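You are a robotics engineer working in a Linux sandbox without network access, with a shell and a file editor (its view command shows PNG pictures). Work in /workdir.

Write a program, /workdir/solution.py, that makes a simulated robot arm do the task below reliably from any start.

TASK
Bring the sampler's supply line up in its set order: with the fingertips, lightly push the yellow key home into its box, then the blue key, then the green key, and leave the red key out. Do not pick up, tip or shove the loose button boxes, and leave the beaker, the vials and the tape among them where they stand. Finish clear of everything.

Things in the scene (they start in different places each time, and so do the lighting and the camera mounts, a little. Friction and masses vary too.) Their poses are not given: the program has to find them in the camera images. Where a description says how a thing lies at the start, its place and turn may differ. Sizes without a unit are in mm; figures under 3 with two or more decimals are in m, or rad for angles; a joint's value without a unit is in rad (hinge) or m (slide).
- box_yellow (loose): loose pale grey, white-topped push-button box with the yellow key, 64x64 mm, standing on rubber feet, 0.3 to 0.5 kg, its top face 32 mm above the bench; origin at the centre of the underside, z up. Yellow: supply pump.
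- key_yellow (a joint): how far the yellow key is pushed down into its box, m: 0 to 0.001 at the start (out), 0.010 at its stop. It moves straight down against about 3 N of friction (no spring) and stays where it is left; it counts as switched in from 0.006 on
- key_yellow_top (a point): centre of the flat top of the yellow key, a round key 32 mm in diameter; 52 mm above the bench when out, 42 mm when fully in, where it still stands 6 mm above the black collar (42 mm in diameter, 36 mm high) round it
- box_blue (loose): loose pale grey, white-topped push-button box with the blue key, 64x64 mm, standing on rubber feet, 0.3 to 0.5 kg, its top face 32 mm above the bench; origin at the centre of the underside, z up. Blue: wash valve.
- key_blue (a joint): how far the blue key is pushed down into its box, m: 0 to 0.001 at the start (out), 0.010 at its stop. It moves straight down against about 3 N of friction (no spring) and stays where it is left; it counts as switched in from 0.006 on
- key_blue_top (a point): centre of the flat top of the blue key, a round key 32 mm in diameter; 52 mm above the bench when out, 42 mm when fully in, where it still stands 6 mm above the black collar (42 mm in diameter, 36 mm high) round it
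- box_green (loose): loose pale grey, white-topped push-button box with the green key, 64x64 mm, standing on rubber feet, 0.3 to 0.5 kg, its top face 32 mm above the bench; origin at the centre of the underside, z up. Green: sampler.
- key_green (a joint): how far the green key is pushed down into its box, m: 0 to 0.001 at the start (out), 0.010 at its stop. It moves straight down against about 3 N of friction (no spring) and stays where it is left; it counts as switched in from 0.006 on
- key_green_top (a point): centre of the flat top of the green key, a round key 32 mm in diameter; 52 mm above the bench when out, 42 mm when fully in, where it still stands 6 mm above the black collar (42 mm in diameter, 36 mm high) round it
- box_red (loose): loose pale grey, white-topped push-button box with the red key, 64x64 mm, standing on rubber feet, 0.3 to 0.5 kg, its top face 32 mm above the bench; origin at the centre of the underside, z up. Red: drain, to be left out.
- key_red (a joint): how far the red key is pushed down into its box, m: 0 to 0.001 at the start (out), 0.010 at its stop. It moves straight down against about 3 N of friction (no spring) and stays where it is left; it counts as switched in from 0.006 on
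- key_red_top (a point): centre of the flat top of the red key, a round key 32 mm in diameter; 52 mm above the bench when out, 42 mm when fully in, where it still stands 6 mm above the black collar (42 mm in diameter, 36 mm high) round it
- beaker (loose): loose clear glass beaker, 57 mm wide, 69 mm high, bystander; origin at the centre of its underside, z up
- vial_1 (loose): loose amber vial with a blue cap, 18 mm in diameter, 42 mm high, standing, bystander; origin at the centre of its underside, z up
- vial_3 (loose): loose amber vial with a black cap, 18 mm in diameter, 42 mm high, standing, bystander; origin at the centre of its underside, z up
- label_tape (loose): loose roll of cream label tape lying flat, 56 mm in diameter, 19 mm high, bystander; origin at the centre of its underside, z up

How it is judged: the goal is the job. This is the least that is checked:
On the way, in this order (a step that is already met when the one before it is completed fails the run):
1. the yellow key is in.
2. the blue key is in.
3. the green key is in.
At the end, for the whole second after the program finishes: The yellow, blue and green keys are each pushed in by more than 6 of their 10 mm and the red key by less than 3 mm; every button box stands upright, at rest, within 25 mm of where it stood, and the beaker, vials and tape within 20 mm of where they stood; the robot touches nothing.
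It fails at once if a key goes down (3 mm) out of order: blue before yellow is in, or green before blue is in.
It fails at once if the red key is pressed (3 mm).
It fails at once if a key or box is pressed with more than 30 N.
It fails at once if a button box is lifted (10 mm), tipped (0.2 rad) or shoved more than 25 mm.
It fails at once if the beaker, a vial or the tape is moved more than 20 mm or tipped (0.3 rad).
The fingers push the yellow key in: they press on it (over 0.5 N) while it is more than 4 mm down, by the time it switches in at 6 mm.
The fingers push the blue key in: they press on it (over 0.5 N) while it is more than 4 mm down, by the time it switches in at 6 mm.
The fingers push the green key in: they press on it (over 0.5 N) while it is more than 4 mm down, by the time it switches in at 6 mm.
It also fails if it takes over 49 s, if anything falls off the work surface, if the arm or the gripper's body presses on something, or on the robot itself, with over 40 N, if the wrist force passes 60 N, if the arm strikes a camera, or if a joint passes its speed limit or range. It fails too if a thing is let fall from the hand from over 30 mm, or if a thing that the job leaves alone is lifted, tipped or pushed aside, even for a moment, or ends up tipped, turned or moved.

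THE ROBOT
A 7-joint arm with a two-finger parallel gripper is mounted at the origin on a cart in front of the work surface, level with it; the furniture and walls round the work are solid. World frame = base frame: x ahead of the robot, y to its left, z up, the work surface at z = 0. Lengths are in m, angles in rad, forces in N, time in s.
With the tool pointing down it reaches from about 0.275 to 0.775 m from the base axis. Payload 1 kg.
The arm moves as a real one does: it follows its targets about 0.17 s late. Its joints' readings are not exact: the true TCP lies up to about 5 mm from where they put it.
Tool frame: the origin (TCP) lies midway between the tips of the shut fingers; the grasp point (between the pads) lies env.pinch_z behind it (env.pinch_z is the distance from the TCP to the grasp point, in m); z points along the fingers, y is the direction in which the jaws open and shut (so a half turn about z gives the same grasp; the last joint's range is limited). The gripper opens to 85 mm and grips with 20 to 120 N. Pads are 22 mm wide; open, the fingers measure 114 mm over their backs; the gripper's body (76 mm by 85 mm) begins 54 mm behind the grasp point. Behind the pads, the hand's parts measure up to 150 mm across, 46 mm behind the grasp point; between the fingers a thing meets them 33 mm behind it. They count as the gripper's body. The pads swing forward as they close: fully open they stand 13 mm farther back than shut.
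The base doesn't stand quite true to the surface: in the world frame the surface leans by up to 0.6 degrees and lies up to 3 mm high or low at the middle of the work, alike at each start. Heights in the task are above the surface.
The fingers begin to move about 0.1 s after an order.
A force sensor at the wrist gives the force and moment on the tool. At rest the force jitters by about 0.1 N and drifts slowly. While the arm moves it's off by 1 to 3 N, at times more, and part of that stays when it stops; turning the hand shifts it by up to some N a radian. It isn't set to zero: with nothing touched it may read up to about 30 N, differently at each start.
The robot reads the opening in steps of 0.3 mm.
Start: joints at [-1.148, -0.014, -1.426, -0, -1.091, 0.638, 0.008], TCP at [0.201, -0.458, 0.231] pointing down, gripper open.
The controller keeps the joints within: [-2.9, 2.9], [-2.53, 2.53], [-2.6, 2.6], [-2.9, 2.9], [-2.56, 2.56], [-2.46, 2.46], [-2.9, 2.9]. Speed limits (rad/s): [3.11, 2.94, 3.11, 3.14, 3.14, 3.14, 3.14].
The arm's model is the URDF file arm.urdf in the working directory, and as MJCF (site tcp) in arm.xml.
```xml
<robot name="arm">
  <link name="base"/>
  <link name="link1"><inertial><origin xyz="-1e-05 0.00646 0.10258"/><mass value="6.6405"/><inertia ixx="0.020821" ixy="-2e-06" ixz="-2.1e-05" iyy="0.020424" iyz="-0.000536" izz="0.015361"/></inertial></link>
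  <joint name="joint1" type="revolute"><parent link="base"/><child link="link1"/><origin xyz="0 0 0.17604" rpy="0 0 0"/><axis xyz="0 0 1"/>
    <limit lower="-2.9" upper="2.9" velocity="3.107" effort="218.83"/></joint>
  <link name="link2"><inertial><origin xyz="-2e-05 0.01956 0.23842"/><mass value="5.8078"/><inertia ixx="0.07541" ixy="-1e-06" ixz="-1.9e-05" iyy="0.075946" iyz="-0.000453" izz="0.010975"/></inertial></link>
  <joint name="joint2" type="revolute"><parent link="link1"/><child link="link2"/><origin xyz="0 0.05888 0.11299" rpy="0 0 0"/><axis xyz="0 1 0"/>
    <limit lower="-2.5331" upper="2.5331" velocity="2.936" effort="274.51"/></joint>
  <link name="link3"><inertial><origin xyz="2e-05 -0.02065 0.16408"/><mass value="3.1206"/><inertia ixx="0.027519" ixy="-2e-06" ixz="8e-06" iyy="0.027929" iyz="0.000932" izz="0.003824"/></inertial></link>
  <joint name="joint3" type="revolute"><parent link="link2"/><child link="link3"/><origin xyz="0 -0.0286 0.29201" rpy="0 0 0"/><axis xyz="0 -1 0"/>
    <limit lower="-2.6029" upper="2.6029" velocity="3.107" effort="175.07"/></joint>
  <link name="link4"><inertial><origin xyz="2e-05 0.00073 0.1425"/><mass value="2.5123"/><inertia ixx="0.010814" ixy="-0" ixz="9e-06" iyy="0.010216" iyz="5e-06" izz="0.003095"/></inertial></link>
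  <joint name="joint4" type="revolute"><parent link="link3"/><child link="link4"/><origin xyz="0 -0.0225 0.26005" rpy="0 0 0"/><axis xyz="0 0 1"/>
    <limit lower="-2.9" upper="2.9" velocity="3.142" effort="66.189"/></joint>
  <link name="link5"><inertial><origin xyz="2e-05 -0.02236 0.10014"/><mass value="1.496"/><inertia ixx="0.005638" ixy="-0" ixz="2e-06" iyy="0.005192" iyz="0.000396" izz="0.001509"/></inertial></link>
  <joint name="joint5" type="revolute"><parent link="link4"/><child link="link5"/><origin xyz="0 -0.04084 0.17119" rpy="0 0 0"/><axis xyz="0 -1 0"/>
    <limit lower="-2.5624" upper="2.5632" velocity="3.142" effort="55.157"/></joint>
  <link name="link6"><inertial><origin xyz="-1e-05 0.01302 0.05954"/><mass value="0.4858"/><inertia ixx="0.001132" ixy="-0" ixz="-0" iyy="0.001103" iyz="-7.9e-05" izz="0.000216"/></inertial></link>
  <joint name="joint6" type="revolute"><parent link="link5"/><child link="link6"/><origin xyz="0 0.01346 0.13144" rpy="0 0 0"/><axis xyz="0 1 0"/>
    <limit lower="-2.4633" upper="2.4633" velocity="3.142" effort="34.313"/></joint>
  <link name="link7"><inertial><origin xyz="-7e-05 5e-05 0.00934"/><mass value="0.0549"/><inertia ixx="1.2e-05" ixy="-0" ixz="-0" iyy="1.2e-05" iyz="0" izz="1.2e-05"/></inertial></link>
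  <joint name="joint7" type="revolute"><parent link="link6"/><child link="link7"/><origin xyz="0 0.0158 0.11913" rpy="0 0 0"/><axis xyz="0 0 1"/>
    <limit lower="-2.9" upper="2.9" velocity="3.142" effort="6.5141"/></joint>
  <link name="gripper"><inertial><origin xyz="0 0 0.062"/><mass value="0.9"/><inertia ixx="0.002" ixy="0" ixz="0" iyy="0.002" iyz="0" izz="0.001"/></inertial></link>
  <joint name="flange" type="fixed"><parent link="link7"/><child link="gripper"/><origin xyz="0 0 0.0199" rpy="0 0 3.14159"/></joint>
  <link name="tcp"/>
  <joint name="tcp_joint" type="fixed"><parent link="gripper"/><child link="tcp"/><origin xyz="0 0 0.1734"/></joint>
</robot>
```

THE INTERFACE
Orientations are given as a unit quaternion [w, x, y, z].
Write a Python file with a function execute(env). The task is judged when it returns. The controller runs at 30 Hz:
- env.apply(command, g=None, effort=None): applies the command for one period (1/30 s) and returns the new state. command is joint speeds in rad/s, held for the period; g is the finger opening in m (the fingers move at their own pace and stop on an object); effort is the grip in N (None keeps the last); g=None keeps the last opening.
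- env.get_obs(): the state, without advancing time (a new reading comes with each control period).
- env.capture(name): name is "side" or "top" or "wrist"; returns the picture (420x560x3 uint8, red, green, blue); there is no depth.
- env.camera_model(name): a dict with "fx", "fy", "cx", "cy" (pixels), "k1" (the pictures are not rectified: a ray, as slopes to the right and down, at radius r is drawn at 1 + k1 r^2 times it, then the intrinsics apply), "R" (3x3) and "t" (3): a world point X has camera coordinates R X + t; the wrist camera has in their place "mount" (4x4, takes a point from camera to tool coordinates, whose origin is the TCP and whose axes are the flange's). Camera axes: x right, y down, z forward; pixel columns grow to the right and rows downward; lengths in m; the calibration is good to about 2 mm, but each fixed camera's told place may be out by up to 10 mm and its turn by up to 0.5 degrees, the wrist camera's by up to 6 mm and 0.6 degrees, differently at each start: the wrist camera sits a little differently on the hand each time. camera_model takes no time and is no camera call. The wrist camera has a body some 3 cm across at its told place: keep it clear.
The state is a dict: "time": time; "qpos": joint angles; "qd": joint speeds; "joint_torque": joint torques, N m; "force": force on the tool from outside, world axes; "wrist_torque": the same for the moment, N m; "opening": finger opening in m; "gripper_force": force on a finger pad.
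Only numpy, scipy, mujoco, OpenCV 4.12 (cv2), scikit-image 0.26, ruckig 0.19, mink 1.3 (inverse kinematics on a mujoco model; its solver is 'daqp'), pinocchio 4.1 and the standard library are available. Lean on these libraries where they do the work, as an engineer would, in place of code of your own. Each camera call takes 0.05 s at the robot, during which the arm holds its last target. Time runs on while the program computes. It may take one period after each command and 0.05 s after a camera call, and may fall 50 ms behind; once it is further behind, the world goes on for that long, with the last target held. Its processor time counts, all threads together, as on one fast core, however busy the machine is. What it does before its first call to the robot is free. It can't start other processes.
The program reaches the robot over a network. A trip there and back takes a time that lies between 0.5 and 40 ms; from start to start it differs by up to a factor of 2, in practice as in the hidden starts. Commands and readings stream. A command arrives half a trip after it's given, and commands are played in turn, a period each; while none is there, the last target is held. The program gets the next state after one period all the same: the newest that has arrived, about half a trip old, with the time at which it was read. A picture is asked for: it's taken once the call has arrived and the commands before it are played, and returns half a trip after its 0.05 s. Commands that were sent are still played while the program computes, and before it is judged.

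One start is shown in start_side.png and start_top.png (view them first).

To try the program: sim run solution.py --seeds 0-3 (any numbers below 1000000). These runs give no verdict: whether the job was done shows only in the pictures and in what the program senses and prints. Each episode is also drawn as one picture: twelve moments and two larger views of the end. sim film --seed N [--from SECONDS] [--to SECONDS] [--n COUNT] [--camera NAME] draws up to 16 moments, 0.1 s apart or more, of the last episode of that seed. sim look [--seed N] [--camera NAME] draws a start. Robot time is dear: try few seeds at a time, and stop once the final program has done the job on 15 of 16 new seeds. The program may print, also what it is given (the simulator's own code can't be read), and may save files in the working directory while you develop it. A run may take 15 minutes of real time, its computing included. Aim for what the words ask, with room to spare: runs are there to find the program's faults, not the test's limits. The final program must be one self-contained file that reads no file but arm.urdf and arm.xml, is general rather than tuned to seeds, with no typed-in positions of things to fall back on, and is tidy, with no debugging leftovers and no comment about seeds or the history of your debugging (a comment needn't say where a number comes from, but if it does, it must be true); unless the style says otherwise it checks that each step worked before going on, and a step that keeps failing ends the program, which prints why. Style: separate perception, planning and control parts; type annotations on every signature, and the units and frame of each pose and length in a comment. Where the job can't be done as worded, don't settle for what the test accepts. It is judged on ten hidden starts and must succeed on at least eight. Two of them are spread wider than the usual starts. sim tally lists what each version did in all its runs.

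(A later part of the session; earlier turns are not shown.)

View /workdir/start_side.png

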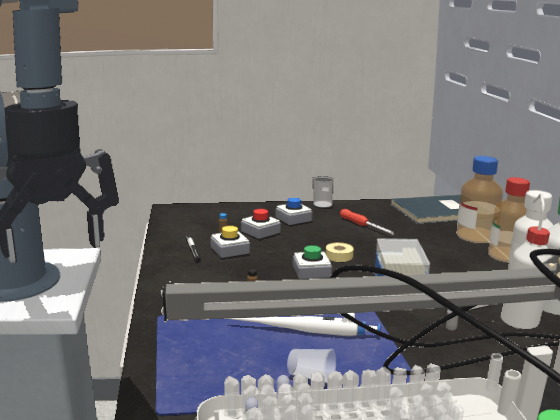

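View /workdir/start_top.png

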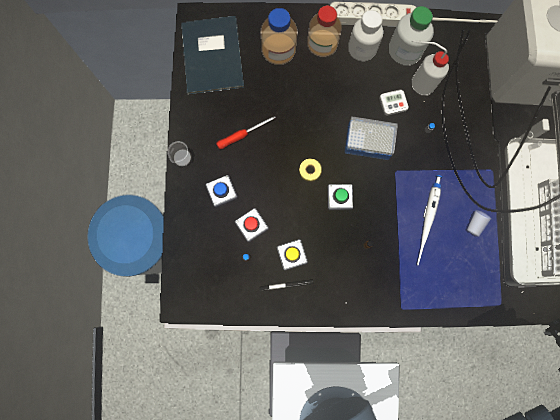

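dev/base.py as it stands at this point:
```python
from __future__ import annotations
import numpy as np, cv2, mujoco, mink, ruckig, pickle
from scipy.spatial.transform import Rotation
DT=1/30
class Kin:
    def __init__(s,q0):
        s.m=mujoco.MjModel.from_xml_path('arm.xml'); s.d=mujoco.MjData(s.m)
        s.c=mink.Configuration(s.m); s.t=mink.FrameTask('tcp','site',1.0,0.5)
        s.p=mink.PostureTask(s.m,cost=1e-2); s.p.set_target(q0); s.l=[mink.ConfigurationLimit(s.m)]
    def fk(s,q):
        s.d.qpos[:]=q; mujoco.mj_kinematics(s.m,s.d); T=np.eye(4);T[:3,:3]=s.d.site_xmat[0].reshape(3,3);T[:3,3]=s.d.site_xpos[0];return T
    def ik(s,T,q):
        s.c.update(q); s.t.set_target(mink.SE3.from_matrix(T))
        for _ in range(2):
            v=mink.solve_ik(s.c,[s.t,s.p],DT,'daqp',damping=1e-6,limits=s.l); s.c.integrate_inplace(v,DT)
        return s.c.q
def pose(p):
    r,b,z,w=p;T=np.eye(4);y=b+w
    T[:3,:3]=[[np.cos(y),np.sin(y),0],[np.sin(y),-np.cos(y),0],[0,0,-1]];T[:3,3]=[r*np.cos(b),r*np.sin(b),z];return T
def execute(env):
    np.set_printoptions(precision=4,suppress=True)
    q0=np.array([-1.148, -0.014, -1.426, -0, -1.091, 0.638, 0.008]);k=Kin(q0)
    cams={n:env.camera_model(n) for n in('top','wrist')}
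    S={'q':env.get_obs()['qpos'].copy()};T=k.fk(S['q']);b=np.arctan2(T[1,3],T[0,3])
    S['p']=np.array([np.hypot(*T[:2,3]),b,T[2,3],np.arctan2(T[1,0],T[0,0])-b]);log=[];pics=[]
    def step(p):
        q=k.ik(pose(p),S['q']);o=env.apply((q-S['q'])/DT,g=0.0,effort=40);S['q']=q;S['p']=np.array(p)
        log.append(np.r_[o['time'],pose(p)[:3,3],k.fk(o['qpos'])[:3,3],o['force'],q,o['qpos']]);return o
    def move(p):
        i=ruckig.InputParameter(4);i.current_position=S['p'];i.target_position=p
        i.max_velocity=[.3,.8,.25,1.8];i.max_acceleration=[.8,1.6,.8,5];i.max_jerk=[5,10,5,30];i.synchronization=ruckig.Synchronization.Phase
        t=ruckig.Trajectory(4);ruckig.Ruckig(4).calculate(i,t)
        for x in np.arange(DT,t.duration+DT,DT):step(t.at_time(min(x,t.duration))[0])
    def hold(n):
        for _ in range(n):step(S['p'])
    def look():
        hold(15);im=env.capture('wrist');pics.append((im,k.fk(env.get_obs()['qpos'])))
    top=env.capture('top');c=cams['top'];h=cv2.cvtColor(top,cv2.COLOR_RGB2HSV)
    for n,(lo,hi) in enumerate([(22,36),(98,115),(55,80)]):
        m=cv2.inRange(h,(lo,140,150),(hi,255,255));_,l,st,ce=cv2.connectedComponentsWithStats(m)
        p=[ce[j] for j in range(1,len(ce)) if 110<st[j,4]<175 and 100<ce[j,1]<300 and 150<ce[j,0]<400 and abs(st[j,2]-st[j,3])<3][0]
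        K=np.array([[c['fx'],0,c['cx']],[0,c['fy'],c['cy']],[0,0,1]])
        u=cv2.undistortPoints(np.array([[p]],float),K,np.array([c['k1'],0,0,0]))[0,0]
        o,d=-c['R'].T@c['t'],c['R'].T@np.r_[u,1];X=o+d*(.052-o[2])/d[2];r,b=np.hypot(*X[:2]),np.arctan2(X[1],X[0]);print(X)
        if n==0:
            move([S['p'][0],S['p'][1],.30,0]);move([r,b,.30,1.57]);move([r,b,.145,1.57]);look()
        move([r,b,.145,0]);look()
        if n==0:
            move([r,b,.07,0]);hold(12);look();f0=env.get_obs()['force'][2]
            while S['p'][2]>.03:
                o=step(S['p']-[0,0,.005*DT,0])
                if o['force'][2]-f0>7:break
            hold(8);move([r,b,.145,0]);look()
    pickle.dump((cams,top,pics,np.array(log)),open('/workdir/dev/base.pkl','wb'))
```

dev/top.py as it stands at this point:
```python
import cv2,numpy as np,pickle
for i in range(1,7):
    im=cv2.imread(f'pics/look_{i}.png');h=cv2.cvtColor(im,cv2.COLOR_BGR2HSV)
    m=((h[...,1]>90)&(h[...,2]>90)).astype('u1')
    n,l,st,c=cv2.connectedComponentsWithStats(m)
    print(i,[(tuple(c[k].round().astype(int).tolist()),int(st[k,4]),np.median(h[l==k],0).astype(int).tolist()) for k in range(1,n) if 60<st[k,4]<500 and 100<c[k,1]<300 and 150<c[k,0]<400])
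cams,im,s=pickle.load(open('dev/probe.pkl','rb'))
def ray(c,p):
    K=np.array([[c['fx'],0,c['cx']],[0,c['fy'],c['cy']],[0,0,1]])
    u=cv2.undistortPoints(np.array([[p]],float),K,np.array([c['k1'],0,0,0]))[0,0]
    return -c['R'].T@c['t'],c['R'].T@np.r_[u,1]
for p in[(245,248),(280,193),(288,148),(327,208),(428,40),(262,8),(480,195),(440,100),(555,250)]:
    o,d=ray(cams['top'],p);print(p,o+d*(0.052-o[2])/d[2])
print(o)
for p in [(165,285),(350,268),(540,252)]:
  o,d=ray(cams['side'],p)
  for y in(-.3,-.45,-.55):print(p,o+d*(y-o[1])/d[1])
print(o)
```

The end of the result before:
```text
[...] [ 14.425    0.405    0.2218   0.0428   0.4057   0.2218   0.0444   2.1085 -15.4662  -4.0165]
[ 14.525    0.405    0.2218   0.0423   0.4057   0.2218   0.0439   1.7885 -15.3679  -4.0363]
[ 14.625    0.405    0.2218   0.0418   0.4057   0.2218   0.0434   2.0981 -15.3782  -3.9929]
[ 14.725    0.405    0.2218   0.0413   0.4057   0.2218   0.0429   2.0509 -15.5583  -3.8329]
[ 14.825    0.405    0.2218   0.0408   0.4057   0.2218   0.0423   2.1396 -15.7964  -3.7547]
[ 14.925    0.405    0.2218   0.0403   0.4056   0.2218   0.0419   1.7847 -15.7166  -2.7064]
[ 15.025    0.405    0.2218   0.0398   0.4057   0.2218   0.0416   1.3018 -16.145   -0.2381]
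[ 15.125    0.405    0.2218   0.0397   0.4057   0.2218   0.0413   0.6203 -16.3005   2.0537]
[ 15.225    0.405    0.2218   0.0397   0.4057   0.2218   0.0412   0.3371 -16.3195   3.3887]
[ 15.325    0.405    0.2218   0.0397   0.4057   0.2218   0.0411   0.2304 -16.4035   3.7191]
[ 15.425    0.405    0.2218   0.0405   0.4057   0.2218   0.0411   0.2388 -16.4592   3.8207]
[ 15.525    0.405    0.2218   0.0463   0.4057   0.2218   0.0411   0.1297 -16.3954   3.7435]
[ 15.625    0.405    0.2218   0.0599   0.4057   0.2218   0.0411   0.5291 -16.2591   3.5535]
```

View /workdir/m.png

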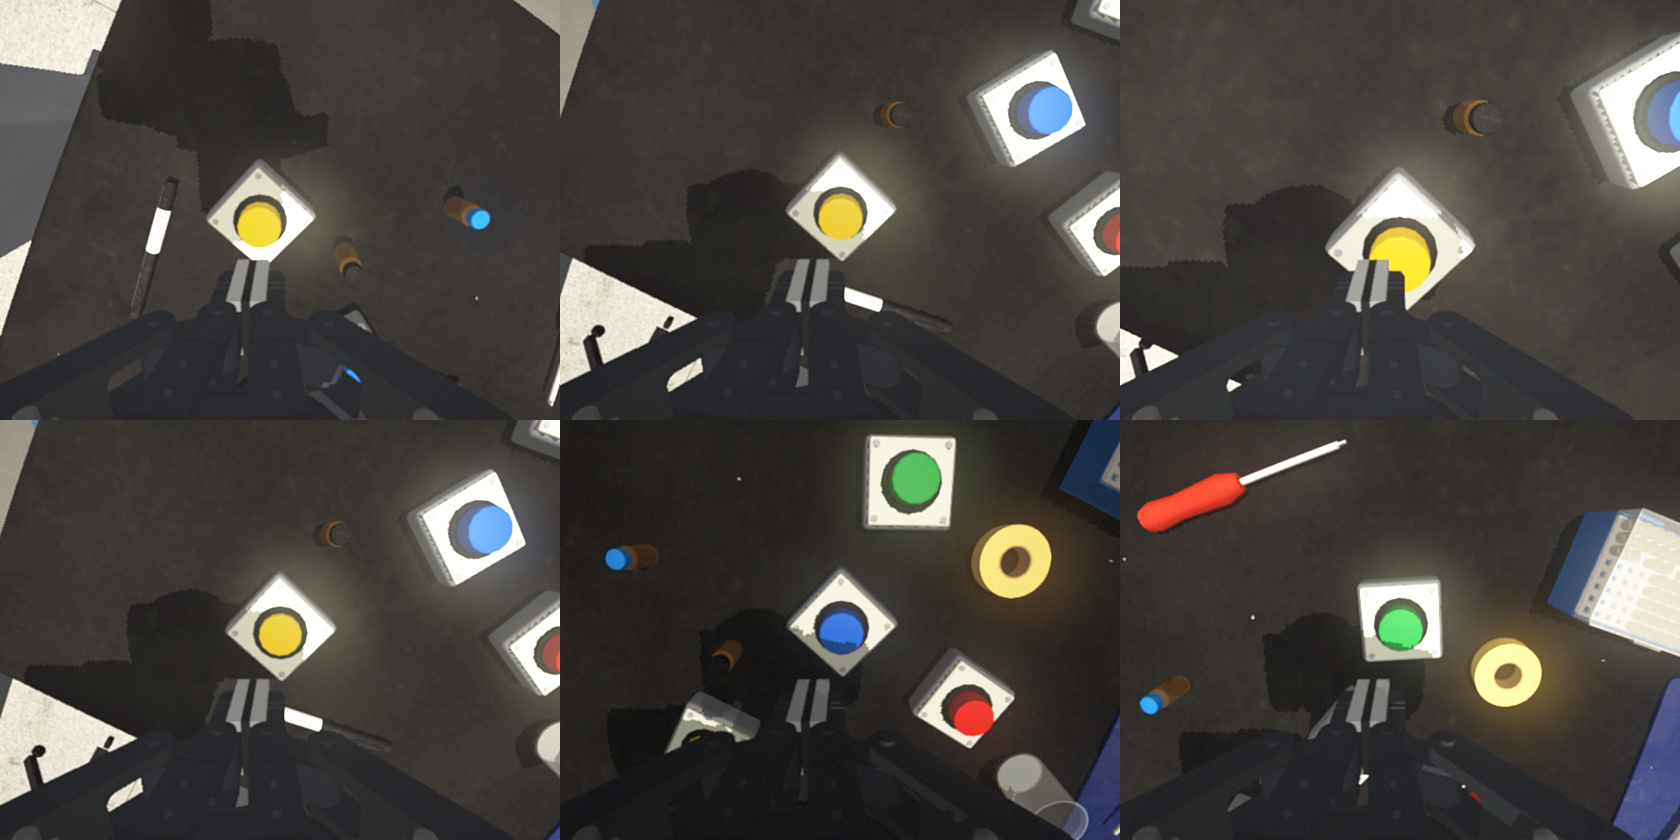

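```bash
cd /workdir; cat > solution.py <<'E'
"""Push the yellow, blue and green keys home, in that order, with the shut fingertips.

The top camera finds each key roughly, the wrist camera then finds it relative to the
hand, and the wrist force sensor tells where the key is met and where it bottoms out.

Units are m, rad, N and s. "World" is the robot's base frame (z up, bench at z = 0);
"tool" is the frame at the TCP (z along the fingers). A pose is a 4x4 matrix.
"""
from __future__ import annotations

from dataclasses import dataclass, replace
from typing import Any

import cv2
import mink
import mujoco
import numpy as np
import ruckig

KEY_ORDER = ("yellow", "blue", "green")
TIME_LIMIT = 49.0  # s

# The button boxes: m, heights above the bench.
KEY_DIAMETER = 0.032
KEY_OUT_Z = 0.052
KEY_IN_Z = 0.042
COLLAR_Z = 0.036
LID_Z = 0.032
LID_RING_RADIUS = 0.027  # a circle on the white lid, between the collar and the lid's edge


class TaskError(Exception):
    """A step failed and the job cannot go on."""


# ------------------------------------------------------------------------- perception

KEY_HUES = {"yellow": (18, 40), "blue": (95, 122), "green": (48, 88)}  # OpenCV hue, 0..179
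MIN_CHROMA = 55  # brightest minus darkest channel, 0..255
LID_MIN_VALUE, LID_MAX_SATURATION = 85, 80  # 0..255


@dataclass(frozen=True)
class Camera:
    """A calibrated camera at a known place."""

    matrix: np.ndarray  # 3x3 intrinsics, pixels
    distortion: np.ndarray  # OpenCV coefficients
    pose: np.ndarray  # camera -> world, m

    @classmethod
    def from_model(cls, model: dict[str, Any], tool_pose: np.ndarray) -> Camera:
        """Build from a camera model; tool_pose (tool -> world, m) places the wrist camera."""
        if "mount" in model:
            pose = tool_pose @ np.asarray(model["mount"])
        else:
            world_to_camera = np.eye(4)
            world_to_camera[:3, :3], world_to_camera[:3, 3] = model["R"], model["t"]
            pose = np.linalg.inv(world_to_camera)
        matrix = np.array([[model["fx"], 0.0, model["cx"]],
                           [0.0, model["fy"], model["cy"]],
                           [0.0, 0.0, 1.0]])
        return cls(matrix, np.array([model["k1"], 0.0, 0.0, 0.0]), pose)

    def to_plane(self, pixels: np.ndarray, z: float) -> np.ndarray:
        """World xy (Nx2, m) at which the pixels' rays meet the level plane at height z (m)."""
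        slopes = cv2.undistortPoints(pixels.reshape(-1, 1, 2).astype(float),
                                     self.matrix, self.distortion).reshape(-1, 2)
        rays = np.c_[slopes, np.ones(len(slopes))] @ self.pose[:3, :3].T
        origin = self.pose[:3, 3]
        return origin[:2] + rays[:, :2] * (z - origin[2]) / rays[:, 2:]

    def to_pixels(self, points: np.ndarray) -> np.ndarray:
        """Pixels (Nx2) at which world points (Nx3, m) are drawn."""
        local = (points - self.pose[:3, 3]) @ self.pose[:3, :3]
        pixels, _ = cv2.projectPoints(local, np.zeros(3), np.zeros(3),
                                      self.matrix, self.distortion)
        return pixels.reshape(-1, 2)


def lid_share(hsv: np.ndarray, camera: Camera, centre: np.ndarray) -> float:
    """Share of a ring round centre (world xy, m) that looks like a box's white lid."""
    angles = np.linspace(0.0, 2.0 * np.pi, 32, endpoint=False)
    ring = centre + LID_RING_RADIUS * np.c_[np.cos(angles), np.sin(angles)]
    pixels = camera.to_pixels(np.c_[ring, np.full(len(ring), LID_Z)]).round().astype(int)
    columns, rows = np.clip(pixels, 0, [hsv.shape[1] - 1, hsv.shape[0] - 1]).T
    _, saturation, value = hsv[rows, columns].T
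    return float(np.mean((value > LID_MIN_VALUE) & (saturation < LID_MAX_SATURATION)))


def find_key(image: np.ndarray, camera: Camera, colour: str) -> np.ndarray | None:
    """World xy (m) of the key of this colour in an RGB image, or None.

    A key is a round patch of the right hue and size with a white lid all round it,
    which sets it apart from the bottle caps, the vial caps and the tape.
    """
    hsv = cv2.cvtColor(image, cv2.COLOR_RGB2HSV)
    red, green, blue = cv2.split(image)
    chroma = cv2.max(cv2.max(red, green), blue) - cv2.min(cv2.min(red, green), blue)
    low, high = KEY_HUES[colour]
    mask = (hsv[..., 0] >= low) & (hsv[..., 0] <= high) & (chroma >= MIN_CHROMA)
    contours, _ = cv2.findContours(mask.astype(np.uint8), cv2.RETR_EXTERNAL,
                                   cv2.CHAIN_APPROX_NONE)
    mid_z = (KEY_OUT_Z + COLLAR_Z) / 2.0  # m: the patch shows the key's side as well as its top
    best, best_score = None, -np.inf
    for contour in contours:
        if len(contour) < 20:
            continue
        outline = camera.to_plane(cv2.convexHull(contour), mid_z).astype(np.float32)
        moments = cv2.moments(outline)
        diameter = 2.0 * np.sqrt(moments["m00"] / np.pi)  # m, of a disc of the same area
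        size_error = abs(diameter / KEY_DIAMETER - 1.0)
        roundness = diameter / (2.0 * cv2.minEnclosingCircle(outline * 1e3)[1] * 1e-3)
        if size_error > 0.3 or roundness < 0.8:
            continue
        centre = np.array([moments["m10"], moments["m01"]]) / moments["m00"]
        lid = lid_share(hsv, camera, centre)
        if lid > 0.5 and lid - size_error > best_score:
            best, best_score = centre, lid - size_error
    return best


@dataclass(frozen=True)
class Sighting:
    """A key as the wrist camera saw it."""

    xy: np.ndarray  # world, m, by the camera's told mount
    tool_axes: np.ndarray  # 2x2: takes tool xy to world xy

    def corrected(self, bias: np.ndarray) -> np.ndarray:
        """World xy (m) of the key, given the wrist camera's bias (tool xy, m)."""
        return self.xy - self.tool_axes @ bias


def wrist_bias(first: Sighting, second: Sighting) -> np.ndarray:
    """The wrist camera's error (tool xy, m), from one key seen at two turns of the hand.

    The error turns with the hand and the key does not, which tells them apart.
    """
    return np.linalg.solve(first.tool_axes - second.tool_axes, first.xy - second.xy)


# --------------------------------------------------------------------------- planning

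PERIOD = 1.0 / 30.0  # s

# TCP heights: world, m.
TRANSIT_Z = 0.30  # clears the sampler and its cables on the way in from the start
LOOK_Z = 0.19  # the fingers do not hide the key from here, and clear all loose things
APPROACH_Z = KEY_OUT_Z + 0.015  # above the key despite the arm's and the bench's errors
FLOOR_Z = KEY_IN_Z - 0.014  # a push that has met no stop by here has missed
CALIBRATION_TWIST = np.pi / 2.0  # rad

# Limits on (radius, bearing, z, twist): m or rad, per s, s^2 and s^3.
MAX_VELOCITY = (0.30, 0.8, 0.25, 1.6)
MAX_ACCELERATION = (0.8, 1.6, 0.8, 5.0)
MAX_JERK = (5.0, 10.0, 5.0, 30.0)


@dataclass(frozen=True)
class Waypoint:
    """A TCP pose with the fingers pointing down, in cylindrical world coordinates."""

    radius: float  # m from the base axis
    bearing: float  # rad about world z, from world x
    z: float  # m
    twist: float = 0.0  # rad about world z, from the outward direction to tool x

    @classmethod
    def above(cls, xy: np.ndarray, z: float, twist: float = 0.0) -> Waypoint:
        """The waypoint at height z (m) over a world point xy (m), with this twist (rad)."""
        return cls(float(np.hypot(xy[0], xy[1])), float(np.arctan2(xy[1], xy[0])), z, twist)

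    @classmethod
    def from_pose(cls, pose: np.ndarray) -> Waypoint:
        """The waypoint for a downward-pointing pose (tool -> world, m)."""
        point = cls.above(pose[:2, 3], float(pose[2, 3]))
        return replace(point, twist=float(np.arctan2(pose[1, 0], pose[0, 0])) - point.bearing)

    def pose(self) -> np.ndarray:
        """Tool -> world, m."""
        cos, sin = np.cos(self.bearing + self.twist), np.sin(self.bearing + self.twist)
        return np.array([[cos, sin, 0.0, self.radius * np.cos(self.bearing)],
                         [sin, -cos, 0.0, self.radius * np.sin(self.bearing)],
                         [0.0, 0.0, -1.0, self.z],
                         [0.0, 0.0, 0.0, 1.0]])


def plan_move(start: Waypoint, goal: Waypoint) -> list[Waypoint]:
    """A jerk-limited move from rest to rest, one waypoint per control period."""
    request = ruckig.InputParameter(4)
    request.current_position = [start.radius, start.bearing, start.z, start.twist]
    request.target_position = [goal.radius, goal.bearing, goal.z, goal.twist]
    request.max_velocity = MAX_VELOCITY
    request.max_acceleration = MAX_ACCELERATION
    request.max_jerk = MAX_JERK
    request.synchronization = ruckig.Synchronization.Phase
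    trajectory = ruckig.Trajectory(4)
    ruckig.Ruckig(4).calculate(request, trajectory)
    times = np.arange(PERIOD, trajectory.duration, PERIOD)
    return [Waypoint(*trajectory.at_time(time)[0]) for time in times] + [goal]


class Kinematics:
    """Forward and inverse kinematics, keeping near a rest posture (joint angles, rad)."""

    def __init__(self, posture: np.ndarray) -> None:
        model = mujoco.MjModel.from_xml_path("arm.xml")
        self._configuration = mink.Configuration(model)
        self._limits = [mink.ConfigurationLimit(model)]
        self._reach = mink.FrameTask("tcp", "site", position_cost=1.0, orientation_cost=0.5)
        self._posture = mink.PostureTask(model, cost=5e-3)
        self._posture.set_target(posture)

    def forward(self, joints: np.ndarray) -> np.ndarray:
        """Tool -> world (m) at these joint angles (rad)."""
        self._configuration.update(joints)
        return self._configuration.get_transform_frame_to_world("tcp", "site").as_matrix()

    def inverse(self, pose: np.ndarray, guess: np.ndarray) -> np.ndarray:
        """Joint angles (rad) for a pose (tool -> world, m) close to that of guess (rad)."""
        self._configuration.update(guess)
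        self._reach.set_target(mink.SE3.from_matrix(pose))
        for _ in range(2):
            velocity = mink.solve_ik(self._configuration, [self._reach, self._posture], PERIOD,
                                     "daqp", damping=1e-4, limits=self._limits)
            self._configuration.integrate_inplace(velocity, PERIOD)
        return self._configuration.q


# ---------------------------------------------------------------------------- control

GRIP_EFFORT = 40.0  # N, holds the fingers shut
SHUT_OPENING = 0.003  # m
MAX_JOINT_SPEED = 2.4  # rad/s
SETTLE_TIME = 0.45  # s
ARRIVAL_TOLERANCE = 0.005  # m
BUMP_FORCE = 20.0  # N of change during a move through free space

PUSH_SPEED = 0.008  # m/s
CREEP_SPEED = 0.0025  # m/s, for the last of the stroke, so as to meet the stop gently
CREEP_AFTER = 0.0055  # m of stroke
TOUCH_FORCE = 1.4  # N, about half of the key's friction
STOP_FORCE = 6.5  # N, about twice the key's friction


@dataclass(frozen=True)
class Push:
    """What one push felt. Heights are of the TCP: world, m."""

    touch_z: float  # where the fingers began to bear on something
    stop_z: float  # where that would go no farther


class Arm:
    """Streams waypoints to the robot, with the fingers shut."""

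    def __init__(self, env: Any) -> None:
        self._env = env
        self.state: dict[str, Any] = env.get_obs()
        self._joints = np.array(self.state["qpos"])  # commanded, rad
        self._kinematics = Kinematics(self._joints)
        self.target = Waypoint.from_pose(self.tool_pose())

    def tool_pose(self) -> np.ndarray:
        """Tool -> world (m), by the joints' latest readings."""
        return self._kinematics.forward(np.asarray(self.state["qpos"]))

    def look(self, name: str) -> tuple[np.ndarray, Camera]:
        """An RGB picture and the camera that took it; the arm should be at rest."""
        camera = Camera.from_model(self._env.camera_model(name), self.tool_pose())
        return self._env.capture(name), camera

    def step(self, target: Waypoint) -> None:
        """Command a nearby waypoint for one control period."""
        speeds = (self._kinematics.inverse(target.pose(), self._joints) - self._joints) / PERIOD
        speeds /= max(1.0, np.abs(speeds).max() / MAX_JOINT_SPEED)
        self.state = self._env.apply(speeds, g=0.0, effort=GRIP_EFFORT)
        self._joints = self._joints + speeds * PERIOD
        self.target = target

    def move(self, goal: Waypoint) -> None:
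        """Move through free space, giving up on a bump."""
        start_force = np.array(self.state["force"])
        for waypoint in plan_move(self.target, goal):
            self.step(waypoint)
            if np.linalg.norm(self.state["force"] - start_force) > BUMP_FORCE:
                raise TaskError("the hand bumped into something")

    def rise(self, z: float) -> None:
        """Go straight up, out of any contact, to at least height z (world, m)."""
        for waypoint in plan_move(self.target, replace(self.target, z=max(z, self.target.z))):
            self.step(waypoint)

    def hold(self) -> None:
        """Wait for the arm to catch up with its target."""
        for _ in range(round(SETTLE_TIME / PERIOD)):
            self.step(self.target)

    def settle(self) -> None:
        """Come to rest, and check that the TCP has reached its target."""
        for _ in range(3):
            self.hold()
            error = np.linalg.norm(self.tool_pose()[:3, 3] - self.target.pose()[:3, 3])  # m
            if error < ARRIVAL_TOLERANCE:
                return
        raise TaskError(f"the hand stays {error * 1e3:.0f} mm from its target")

    def push_down(self) -> Push | None:
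        """Push straight down until something resists firmly; None if nothing does.

        The sensor's zero drifts, so it is taken afresh for as long as nothing is touched.
        """
        free = [self.state["force"][2]]  # N, upward readings taken out of contact
        touch_z = None  # world, m
        while self.target.z > FLOOR_Z:
            z = float(self.tool_pose()[2, 3])
            load = self.state["force"][2] - np.median(free[-15:])  # N
            if load < TOUCH_FORCE:
                free.append(self.state["force"][2])
                touch_z = None
            elif touch_z is None:
                touch_z = z
            if load > STOP_FORCE:
                return Push(touch_z, z)
            near_stop = touch_z is not None and touch_z - z > CREEP_AFTER
            speed = CREEP_SPEED if near_stop else PUSH_SPEED
            self.step(replace(self.target, z=self.target.z - speed * PERIOD))
        return None


# ------------------------------------------------------------------------------- task

ATTEMPTS = 3
ATTEMPT_TIME = 8.0  # s to allow for one look and push
MAX_DISAGREEMENT = 0.05  # m between the top and the wrist camera
MAX_BIAS = 0.02  # m
MIN_STROKE = 0.0075  # m: a key has 9 to 10 mm to go and is switched in from 6 mm


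def survey(arm: Arm) -> dict[str, np.ndarray]:
    """Rough world xy (m) of each key to be pushed, from the top camera."""
    keys: dict[str, np.ndarray] = {}
    for _ in range(ATTEMPTS):
        image, camera = arm.look("top")
        for colour in KEY_ORDER:
            xy = find_key(image, camera, colour)
            if xy is not None:
                keys[colour] = xy
        if len(keys) == len(KEY_ORDER):
            return keys
    missing = ", ".join(colour for colour in KEY_ORDER if colour not in keys)
    raise TaskError(f"the top camera shows no key that is {missing}")


def sight_key(arm: Arm, colour: str, rough: np.ndarray, twist: float = 0.0) -> Sighting:
    """Look at a key from over its rough place (world xy, m) with the hand at twist (rad)."""
    for attempt in range(ATTEMPTS):
        arm.move(Waypoint.above(rough, LOOK_Z + 0.03 * attempt, twist))
        arm.settle()
        xy = find_key(*arm.look("wrist"), colour)
        if xy is not None and np.linalg.norm(xy - rough) < MAX_DISAGREEMENT:
            return Sighting(xy, arm.tool_pose()[:2, :2])
    raise TaskError(f"the wrist camera does not show the {colour} key")


def calibrate_wrist(arm: Arm, colour: str, rough: np.ndarray) -> np.ndarray:
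    """Measure the wrist camera's bias (tool xy, m) on the key near rough (world xy, m)."""
    for _ in range(ATTEMPTS):
        turned = sight_key(arm, colour, rough, CALIBRATION_TWIST)
        bias = wrist_bias(turned, sight_key(arm, colour, rough))
        if np.linalg.norm(bias) < MAX_BIAS:
            return bias
    raise TaskError("the wrist camera's views of the key do not agree")


def switch_in(arm: Arm, colour: str, rough: np.ndarray, bias: np.ndarray) -> None:
    """Push home the key near rough (world xy, m), given the camera's bias (tool xy, m).

    The key is in once the fingers have borne on it over its stroke and then met its stop.
    """
    top_z = -np.inf  # world, m: the highest touch of any attempt
    for _ in range(ATTEMPTS):
        if arm.state["time"] + ATTEMPT_TIME > TIME_LIMIT:
            raise TaskError(f"no time is left to push the {colour} key")
        xy = sight_key(arm, colour, rough).corrected(bias)
        arm.move(Waypoint.above(xy, APPROACH_Z))
        arm.settle()
        if arm.state["opening"] > SHUT_OPENING:
            raise TaskError("the fingers did not shut")
        push = arm.push_down()
        arm.rise(LOOK_Z)
        if push is None:
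            print(f"{colour} key: met no stop")
            continue
        top_z = max(top_z, push.touch_z)
        stroke = top_z - push.stop_z  # m
        print(f"{colour} key: stopped after a stroke of {stroke * 1e3:.1f} mm")
        if stroke >= MIN_STROKE:
            return
    raise TaskError(f"the {colour} key was not felt to go home in {ATTEMPTS} attempts")


def execute(env: Any) -> None:
    """Do the job; if a step keeps failing, print why. Either way, end clear of the bench."""
    arm = Arm(env)
    try:
        keys = survey(arm)
        first = KEY_ORDER[0]
        arm.rise(TRANSIT_Z)
        arm.move(Waypoint.above(keys[first], TRANSIT_Z, CALIBRATION_TWIST))
        bias = calibrate_wrist(arm, first, keys[first])
        for colour in KEY_ORDER:
            switch_in(arm, colour, keys[colour], bias)
        print("Done: the yellow, blue and green keys are in.")
    except TaskError as error:
        print(f"Stopped: {error}.")
    arm.rise(LOOK_Z)
    arm.hold()
E
cat > dev/off.py <<'E'
import sys;sys.path.insert(0,'.')
from solution import *
import pickle,time,glob
np.set_printoptions(precision=4,suppress=True,linewidth=200)
c,t,p,l=pickle.load(open('dev/base.pkl','rb'))
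cam=Camera.from_model(c['top'],np.eye(4))
for i in range(1,7):
  im=cv2.imread(f'pics/look_{i}.png')[...,::-1].copy()
  for g,o in((1,0),(.55,0),(1.4,10)):
    t0=time.time();print(i,g,[find_key(np.clip(im*float(g)+o,0,255).astype('u1'),cam,k) for k in KEY_ORDER],round(time.time()-t0,3))
S=[]
for (im,T),k in zip(p,['yellow']*4+['blue','green']):
  cam=Camera.from_model(c['wrist'],T);print(k,[find_key(np.clip(im*float(g),0,255).astype('u1'),cam,k) for g in(1,.6,1.4)],T[:2,3]);S.append(Sighting(find_key(im,cam,k),T[:2,:2]))
print(wrist_bias(S[0],S[1]))
q0=np.array([-1.148, -0.014, -1.426, -0, -1.091, 0.638, 0.008]);K=Kinematics(q0)
for r in(.28,.33,.5,.7,.75,.775):
 for b in(-.4,.9):
  q=q0;w=Waypoint.from_pose(K.forward(q));e=0;v=0;n=0;t0=time.time()
  for g in[replace(w,z=.3),Waypoint(r,b,.3,1.57),Waypoint(r,b,.19,1.57),Waypoint(r,b,.19,0),Waypoint(r,b,.19,0),Waypoint(r,b,.04,0)]:
    for x in plan_move(w,g):
      q2=K.inverse(x.pose(),q);v=max(v,abs(q2-q).max()*30);q=q2;e=max(e,np.linalg.norm((K.forward(q)-x.pose())[:3,3]));n+=1
    w=g
  print(r,b,round(e,4),round(v,2),q,n/30,round((time.time()-t0)/n,4))
E
python3 dev/off.py
```

```text
1 1 [array([0.4047, 0.2217]), array([0.5394, 0.1362]), array([0.6512, 0.1158])] 0.476
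1 0.55 [array([0.405 , 0.2222]), array([0.5398, 0.1357]), array([0.6515, 0.1155])] 0.045
1 1.4 [array([0.4046, 0.2217]), array([0.5394, 0.1363]), array([0.6511, 0.1156])] 0.051
2 1 [array([0.5628, 0.1191]), array([0.4409, 0.162 ]), array([ 0.4712, -0.0196])] 0.049
2 0.55 [array([0.5631, 0.119 ]), array([0.441 , 0.1622]), array([ 0.4709, -0.0202])] 0.043
2 1.4 [array([0.5628, 0.1193]), array([0.4404, 0.1622]), array([ 0.4708, -0.02  ])] 0.05
3 1 [array([0.6084, 0.1231]), array([0.4865, 0.1436]), array([ 0.5225, -0.0629])] 0.053
3 0.55 [array([0.6081, 0.1236]), array([0.4863, 0.1436]), array([ 0.5229, -0.0632])] 0.055
3 1.4 [array([0.608 , 0.1231]), array([0.4862, 0.1437]), array([ 0.5227, -0.0628])] 0.056
4 1 [array([0.5169, 0.2681]), array([0.4377, 0.1723]), array([0.5126, 0.0569])] 0.061
4 0.55 [array([0.5171, 0.2683]), array([0.4379, 0.1721]), array([0.5128, 0.0573])] 0.057
4 1.4 [array([0.517, 0.268]), array([0.4377, 0.1722]), array([0.5129, 0.057 ])] 0.063
5 1 [array([0.452 , 0.0488]), array([0.4885, 0.2345]), array([0.3832, 0.2967])] 0.062
5 0.55 [array([0.4519, 0.0492]), array([0.4885, 0.2346]), array([0.383 , 0.2968])] 0.05
5 1.4 [array([0.4519, 0.0487]), array([0.4881, 0.2344]), array([0.3833, 0.2967])] 0.055
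6 1 [array([0.49  , 0.0814]), array([0.5379, 0.179 ]), array([ 0.5348, -0.041 ])] 0.048
6 0.55 [array([0.4905, 0.0817]), array([0.5377, 0.1793]), array([ 0.5352, -0.0409])] 0.044
6 1.4 [array([0.49  , 0.0814]), array([0.5378, 0.1791]), array([ 0.5351, -0.0408])] 0.047
yellow [array([0.4044, 0.2078]), array([0.4045, 0.2078]), array([0.4043, 0.2081])] [0.4055 0.2221]
yellow [array([0.4041, 0.2126]), array([0.4041, 0.2126]), array([0.4044, 0.2126])] [0.4055 0.222 ]
yellow [array([0.4069, 0.2119]), array([0.407 , 0.2119]), array([0.4071, 0.212 ])] [0.4057 0.2218]
yellow [array([0.4058, 0.2134]), array([0.4057, 0.2134]), array([0.4058, 0.2134])] [0.4055 0.2217]
blue [array([0.5394, 0.128 ]), array([0.541 , 0.1279]), array([0.5395, 0.1281])] [0.5391 0.1366]
green [array([0.6517, 0.1079]), array([0.6519, 0.1077]), array([0.6521, 0.108 ])] [0.6498 0.1155]
[-0.0011 -0.0032]
0.28 -0.4 0.0002 1.6 [-0.3869 -0.6097 -2.287   0.0001 -1.3223  0.1421  0.0131] 6.0 0.0011
0.28 0.9 0.0002 1.6 [ 0.9124 -0.6096 -2.287   0.0003 -1.3224  0.1421  0.0124] 7.6 0.0009
0.33 -0.4 0.0001 1.6 [-0.3888 -0.4295 -2.1713  0.0001 -1.1945  0.2054  0.0112] 6.0 0.0009
0.33 0.9 0.0002 1.6 [ 0.9107 -0.4295 -2.1713  0.0003 -1.1946  0.2054  0.0106] 7.6 0.001
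0.5 -0.4 0.0 1.6 [-0.3925  0.1135 -1.7022  0.0001 -0.9474  0.3785  0.0075] 6.0 0.001
0.5 0.9 0.0001 1.6 [ 0.9072  0.1135 -1.7022  0.0002 -0.9474  0.3785  0.0072] 7.6 0.0009
0.7 -0.4 0.0002 1.6 [-0.3946  0.6994 -1.0099  0.     -0.7317  0.7004  0.0054] 6.0 0.0009
0.7 0.9 0.0002 1.6 [ 0.9053  0.6994 -1.0099  0.0001 -0.7318  0.7004  0.0052] 7.6 0.0009
0.75 -0.4 0.0005 1.6 [-0.395   0.8654 -0.794   0.     -0.6426  0.8394  0.005 ] 6.0 0.0009
0.75 0.9 0.0005 1.6 [ 0.9049  0.8654 -0.794   0.0001 -0.6426  0.8394  0.0049] 7.6 0.001
0.775 -0.4 0.0009 1.6 [-0.3951  0.9581 -0.6726  0.     -0.5821  0.9284  0.0049] 6.0 0.0008
0.775 0.9 0.0009 1.6 [ 0.9048  0.9581 -0.6726  0.0001 -0.5821  0.9284  0.0048] 7.6 0.0008
```

```bash
cd /workdir; cat > dev/wrap.txt <<'E'

_execute=execute
def execute(env):
    import pickle,os,glob
    log=[];pics=[]
    class W:
        def __getattr__(s,n):return getattr(env,n)
        def apply(s,*a,**k):
            o=env.apply(*a,**k);log.append(np.r_[o['time'],o['force'],o['qpos']]);return o
        def capture(s,n):
            im=env.capture(n);pics.append((n,im));return im
    w=W();pd=Arm.push_down;wb=wrist_bias;rs=Arm.rise
    def push(s):
        i=len(log);r=pd(s);pics.append(('push',env.capture('wrist')));F=np.array(log[i:])[:,3];F=F-F[0]
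        print('  ',r,'t',log[-1][0],'free range',F[:25].min().round(2),F[:25].max().round(2),'plateau',np.median(F[-45:]).round(2));return r
    def b(a,c):
        r=wb(a,c);print('bias',r.round(4));return r
    Arm.push_down=push;globals()['wrist_bias']=b
    _execute(w)
    Arm.push_down=pd;globals()['wrist_bias']=wb
    pics.append(('side',env.capture('side')))
    pickle.dump((np.array(log),pics),open('/workdir/dev/r_%d.pkl'%(int(abs(log[0][1])*1e4)),'wb'))
E
cat solution.py dev/wrap.txt > dev/w.py; sim run dev/w.py --seeds 2-5; python3 -c "
import pickle,glob,cv2,numpy as np,os
R=[]
for f in sorted(glob.glob('dev/r_*.pkl'),key=os.path.getmtime):
  l,p=pickle.load(open(f,'rb'));print(np.ptp(l[:,1:4],axis=0))
  R.append(np.hstack([cv2.resize(i[130:330,170:370],(400,400)) for n,i in p if n=='push'][:3]+[cv2.resize([i for n,i in p if n=='wrist'][0][:,70:490],(400,400))]+[cv2.resize(p[-1][1][130:330,170:370],(400,400))]))
cv2.imwrite('m.png',np.vstack(R)[...,::-1])"
```

View /workdir/m.png

```text
seed 2: ran (32.62 s)
  peaks (forces smoothed over 0.04 s; joint_speed as a share of its limit): {'wrist_N': 8.59, 'joint_speed': 0.49}
  printed:
    bias [-0.0024  0.0026]
       Push(touch_z=0.051532612192133065, stop_z=0.04167639849749585) t 13.0 free range 0.0 0.65 plateau 3.61
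    yellow key: stopped after a stroke of 9.9 mm
       Push(touch_z=0.05171781806570955, stop_z=0.04188948549022706) t 21.2833 free range -0.28 0.28 plateau 3.02
    blue key: stopped after a stroke of 9.8 mm
       Push(touch_z=0.05300415142053469, stop_z=0.04325849958292999) t 29.6333 free range -0.48 0.09 plateau 3.08
    green key: stopped after a stroke of 9.7 mm
    Done: the yellow, blue and green keys are in.
seed 3: ran (32.82 s)
  peaks (forces smoothed over 0.04 s; joint_speed as a share of its limit): {'wrist_N': 8.3, 'joint_speed': 0.49}
  printed:
    bias [0.001  0.0003]
       Push(touch_z=0.051313637493959424, stop_z=0.041315550779343374) t 13.15 free range -0.08 0.48 plateau 3.11
    yellow key: stopped after a stroke of 10.0 mm
       Push(touch_z=0.05145840776194005, stop_z=0.04177849734057487) t 21.45 free range -0.17 0.29 plateau 3.05
    blue key: stopped after a stroke of 9.7 mm
       Push(touch_z=0.05285778255671045, stop_z=0.043238450960167096) t 29.8167 free range -0.33 0.44 plateau 3.17
    green key: stopped after a stroke of 9.6 mm
    Done: the yellow, blue and green keys are in.
seed 4: ran (33.1 s)
  peaks (forces smoothed over 0.04 s; joint_speed as a share of its limit): {'wrist_N': 9.11, 'joint_speed': 0.49}
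  printed:
    bias [0.0035 0.0011]
       Push(touch_z=0.04998626319885749, stop_z=0.04052542819332913) t 13.3917 free range -0.11 0.32 plateau 3.08
    yellow key: stopped after a stroke of 9.5 mm
       Push(touch_z=0.05153169126954915, stop_z=0.04182315910445175) t 21.6917 free range -0.29 0.36 plateau 3.26
    blue key: stopped after a stroke of 9.7 mm
       Push(touch_z=0.05204531953846256, stop_z=0.042256554807085484) t 30.0583 free range -0.35 0.39 plateau 3.12
    green key: stopped after a stroke of 9.8 mm
    Done: the yellow, blue and green keys are in.
seed 5: ran (32.77 s)
  peaks (forces smoothed over 0.04 s; joint_speed as a share of its limit): {'wrist_N': 8.63, 'joint_speed': 0.49}
  printed:
    bias [0.006  0.0026]
       Push(touch_z=0.05278033935862436, stop_z=0.04274472075366001) t 12.7917 free range -0.07 0.62 plateau 3.06
    yellow key: stopped after a stroke of 10.0 mm
       Push(touch_z=0.05048773998312828, stop_z=0.04102413307569208) t 21.2583 free range -1.06 0.04 plateau 2.75
    blue key: stopped after a stroke of 9.5 mm
       Push(touch_z=0.050957915831797096, stop_z=0.04094729108005418) t 29.725 free range -0.07 0.45 plateau 3.25
    green key: stopped after a stroke of 10.0 mm
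    Done: the yellow, blue and green keys are in.
seed 2 drawn, picture: /workdir/pics/film_6_2.png
seed 3 drawn, picture: /workdir/pics/film_6_3.png
seed 4 drawn, picture: /workdir/pics/film_6_4.png
seed 5 drawn, picture: /workdir/pics/film_6_5.png
4 run
[ 4.56800639  3.72640816 10.06481583]
[ 4.63562092  4.36159621 10.64336206]
[ 4.15492288  3.92743068 10.29482627]
[ 3.90844619  4.06100851 10.74979463]
```

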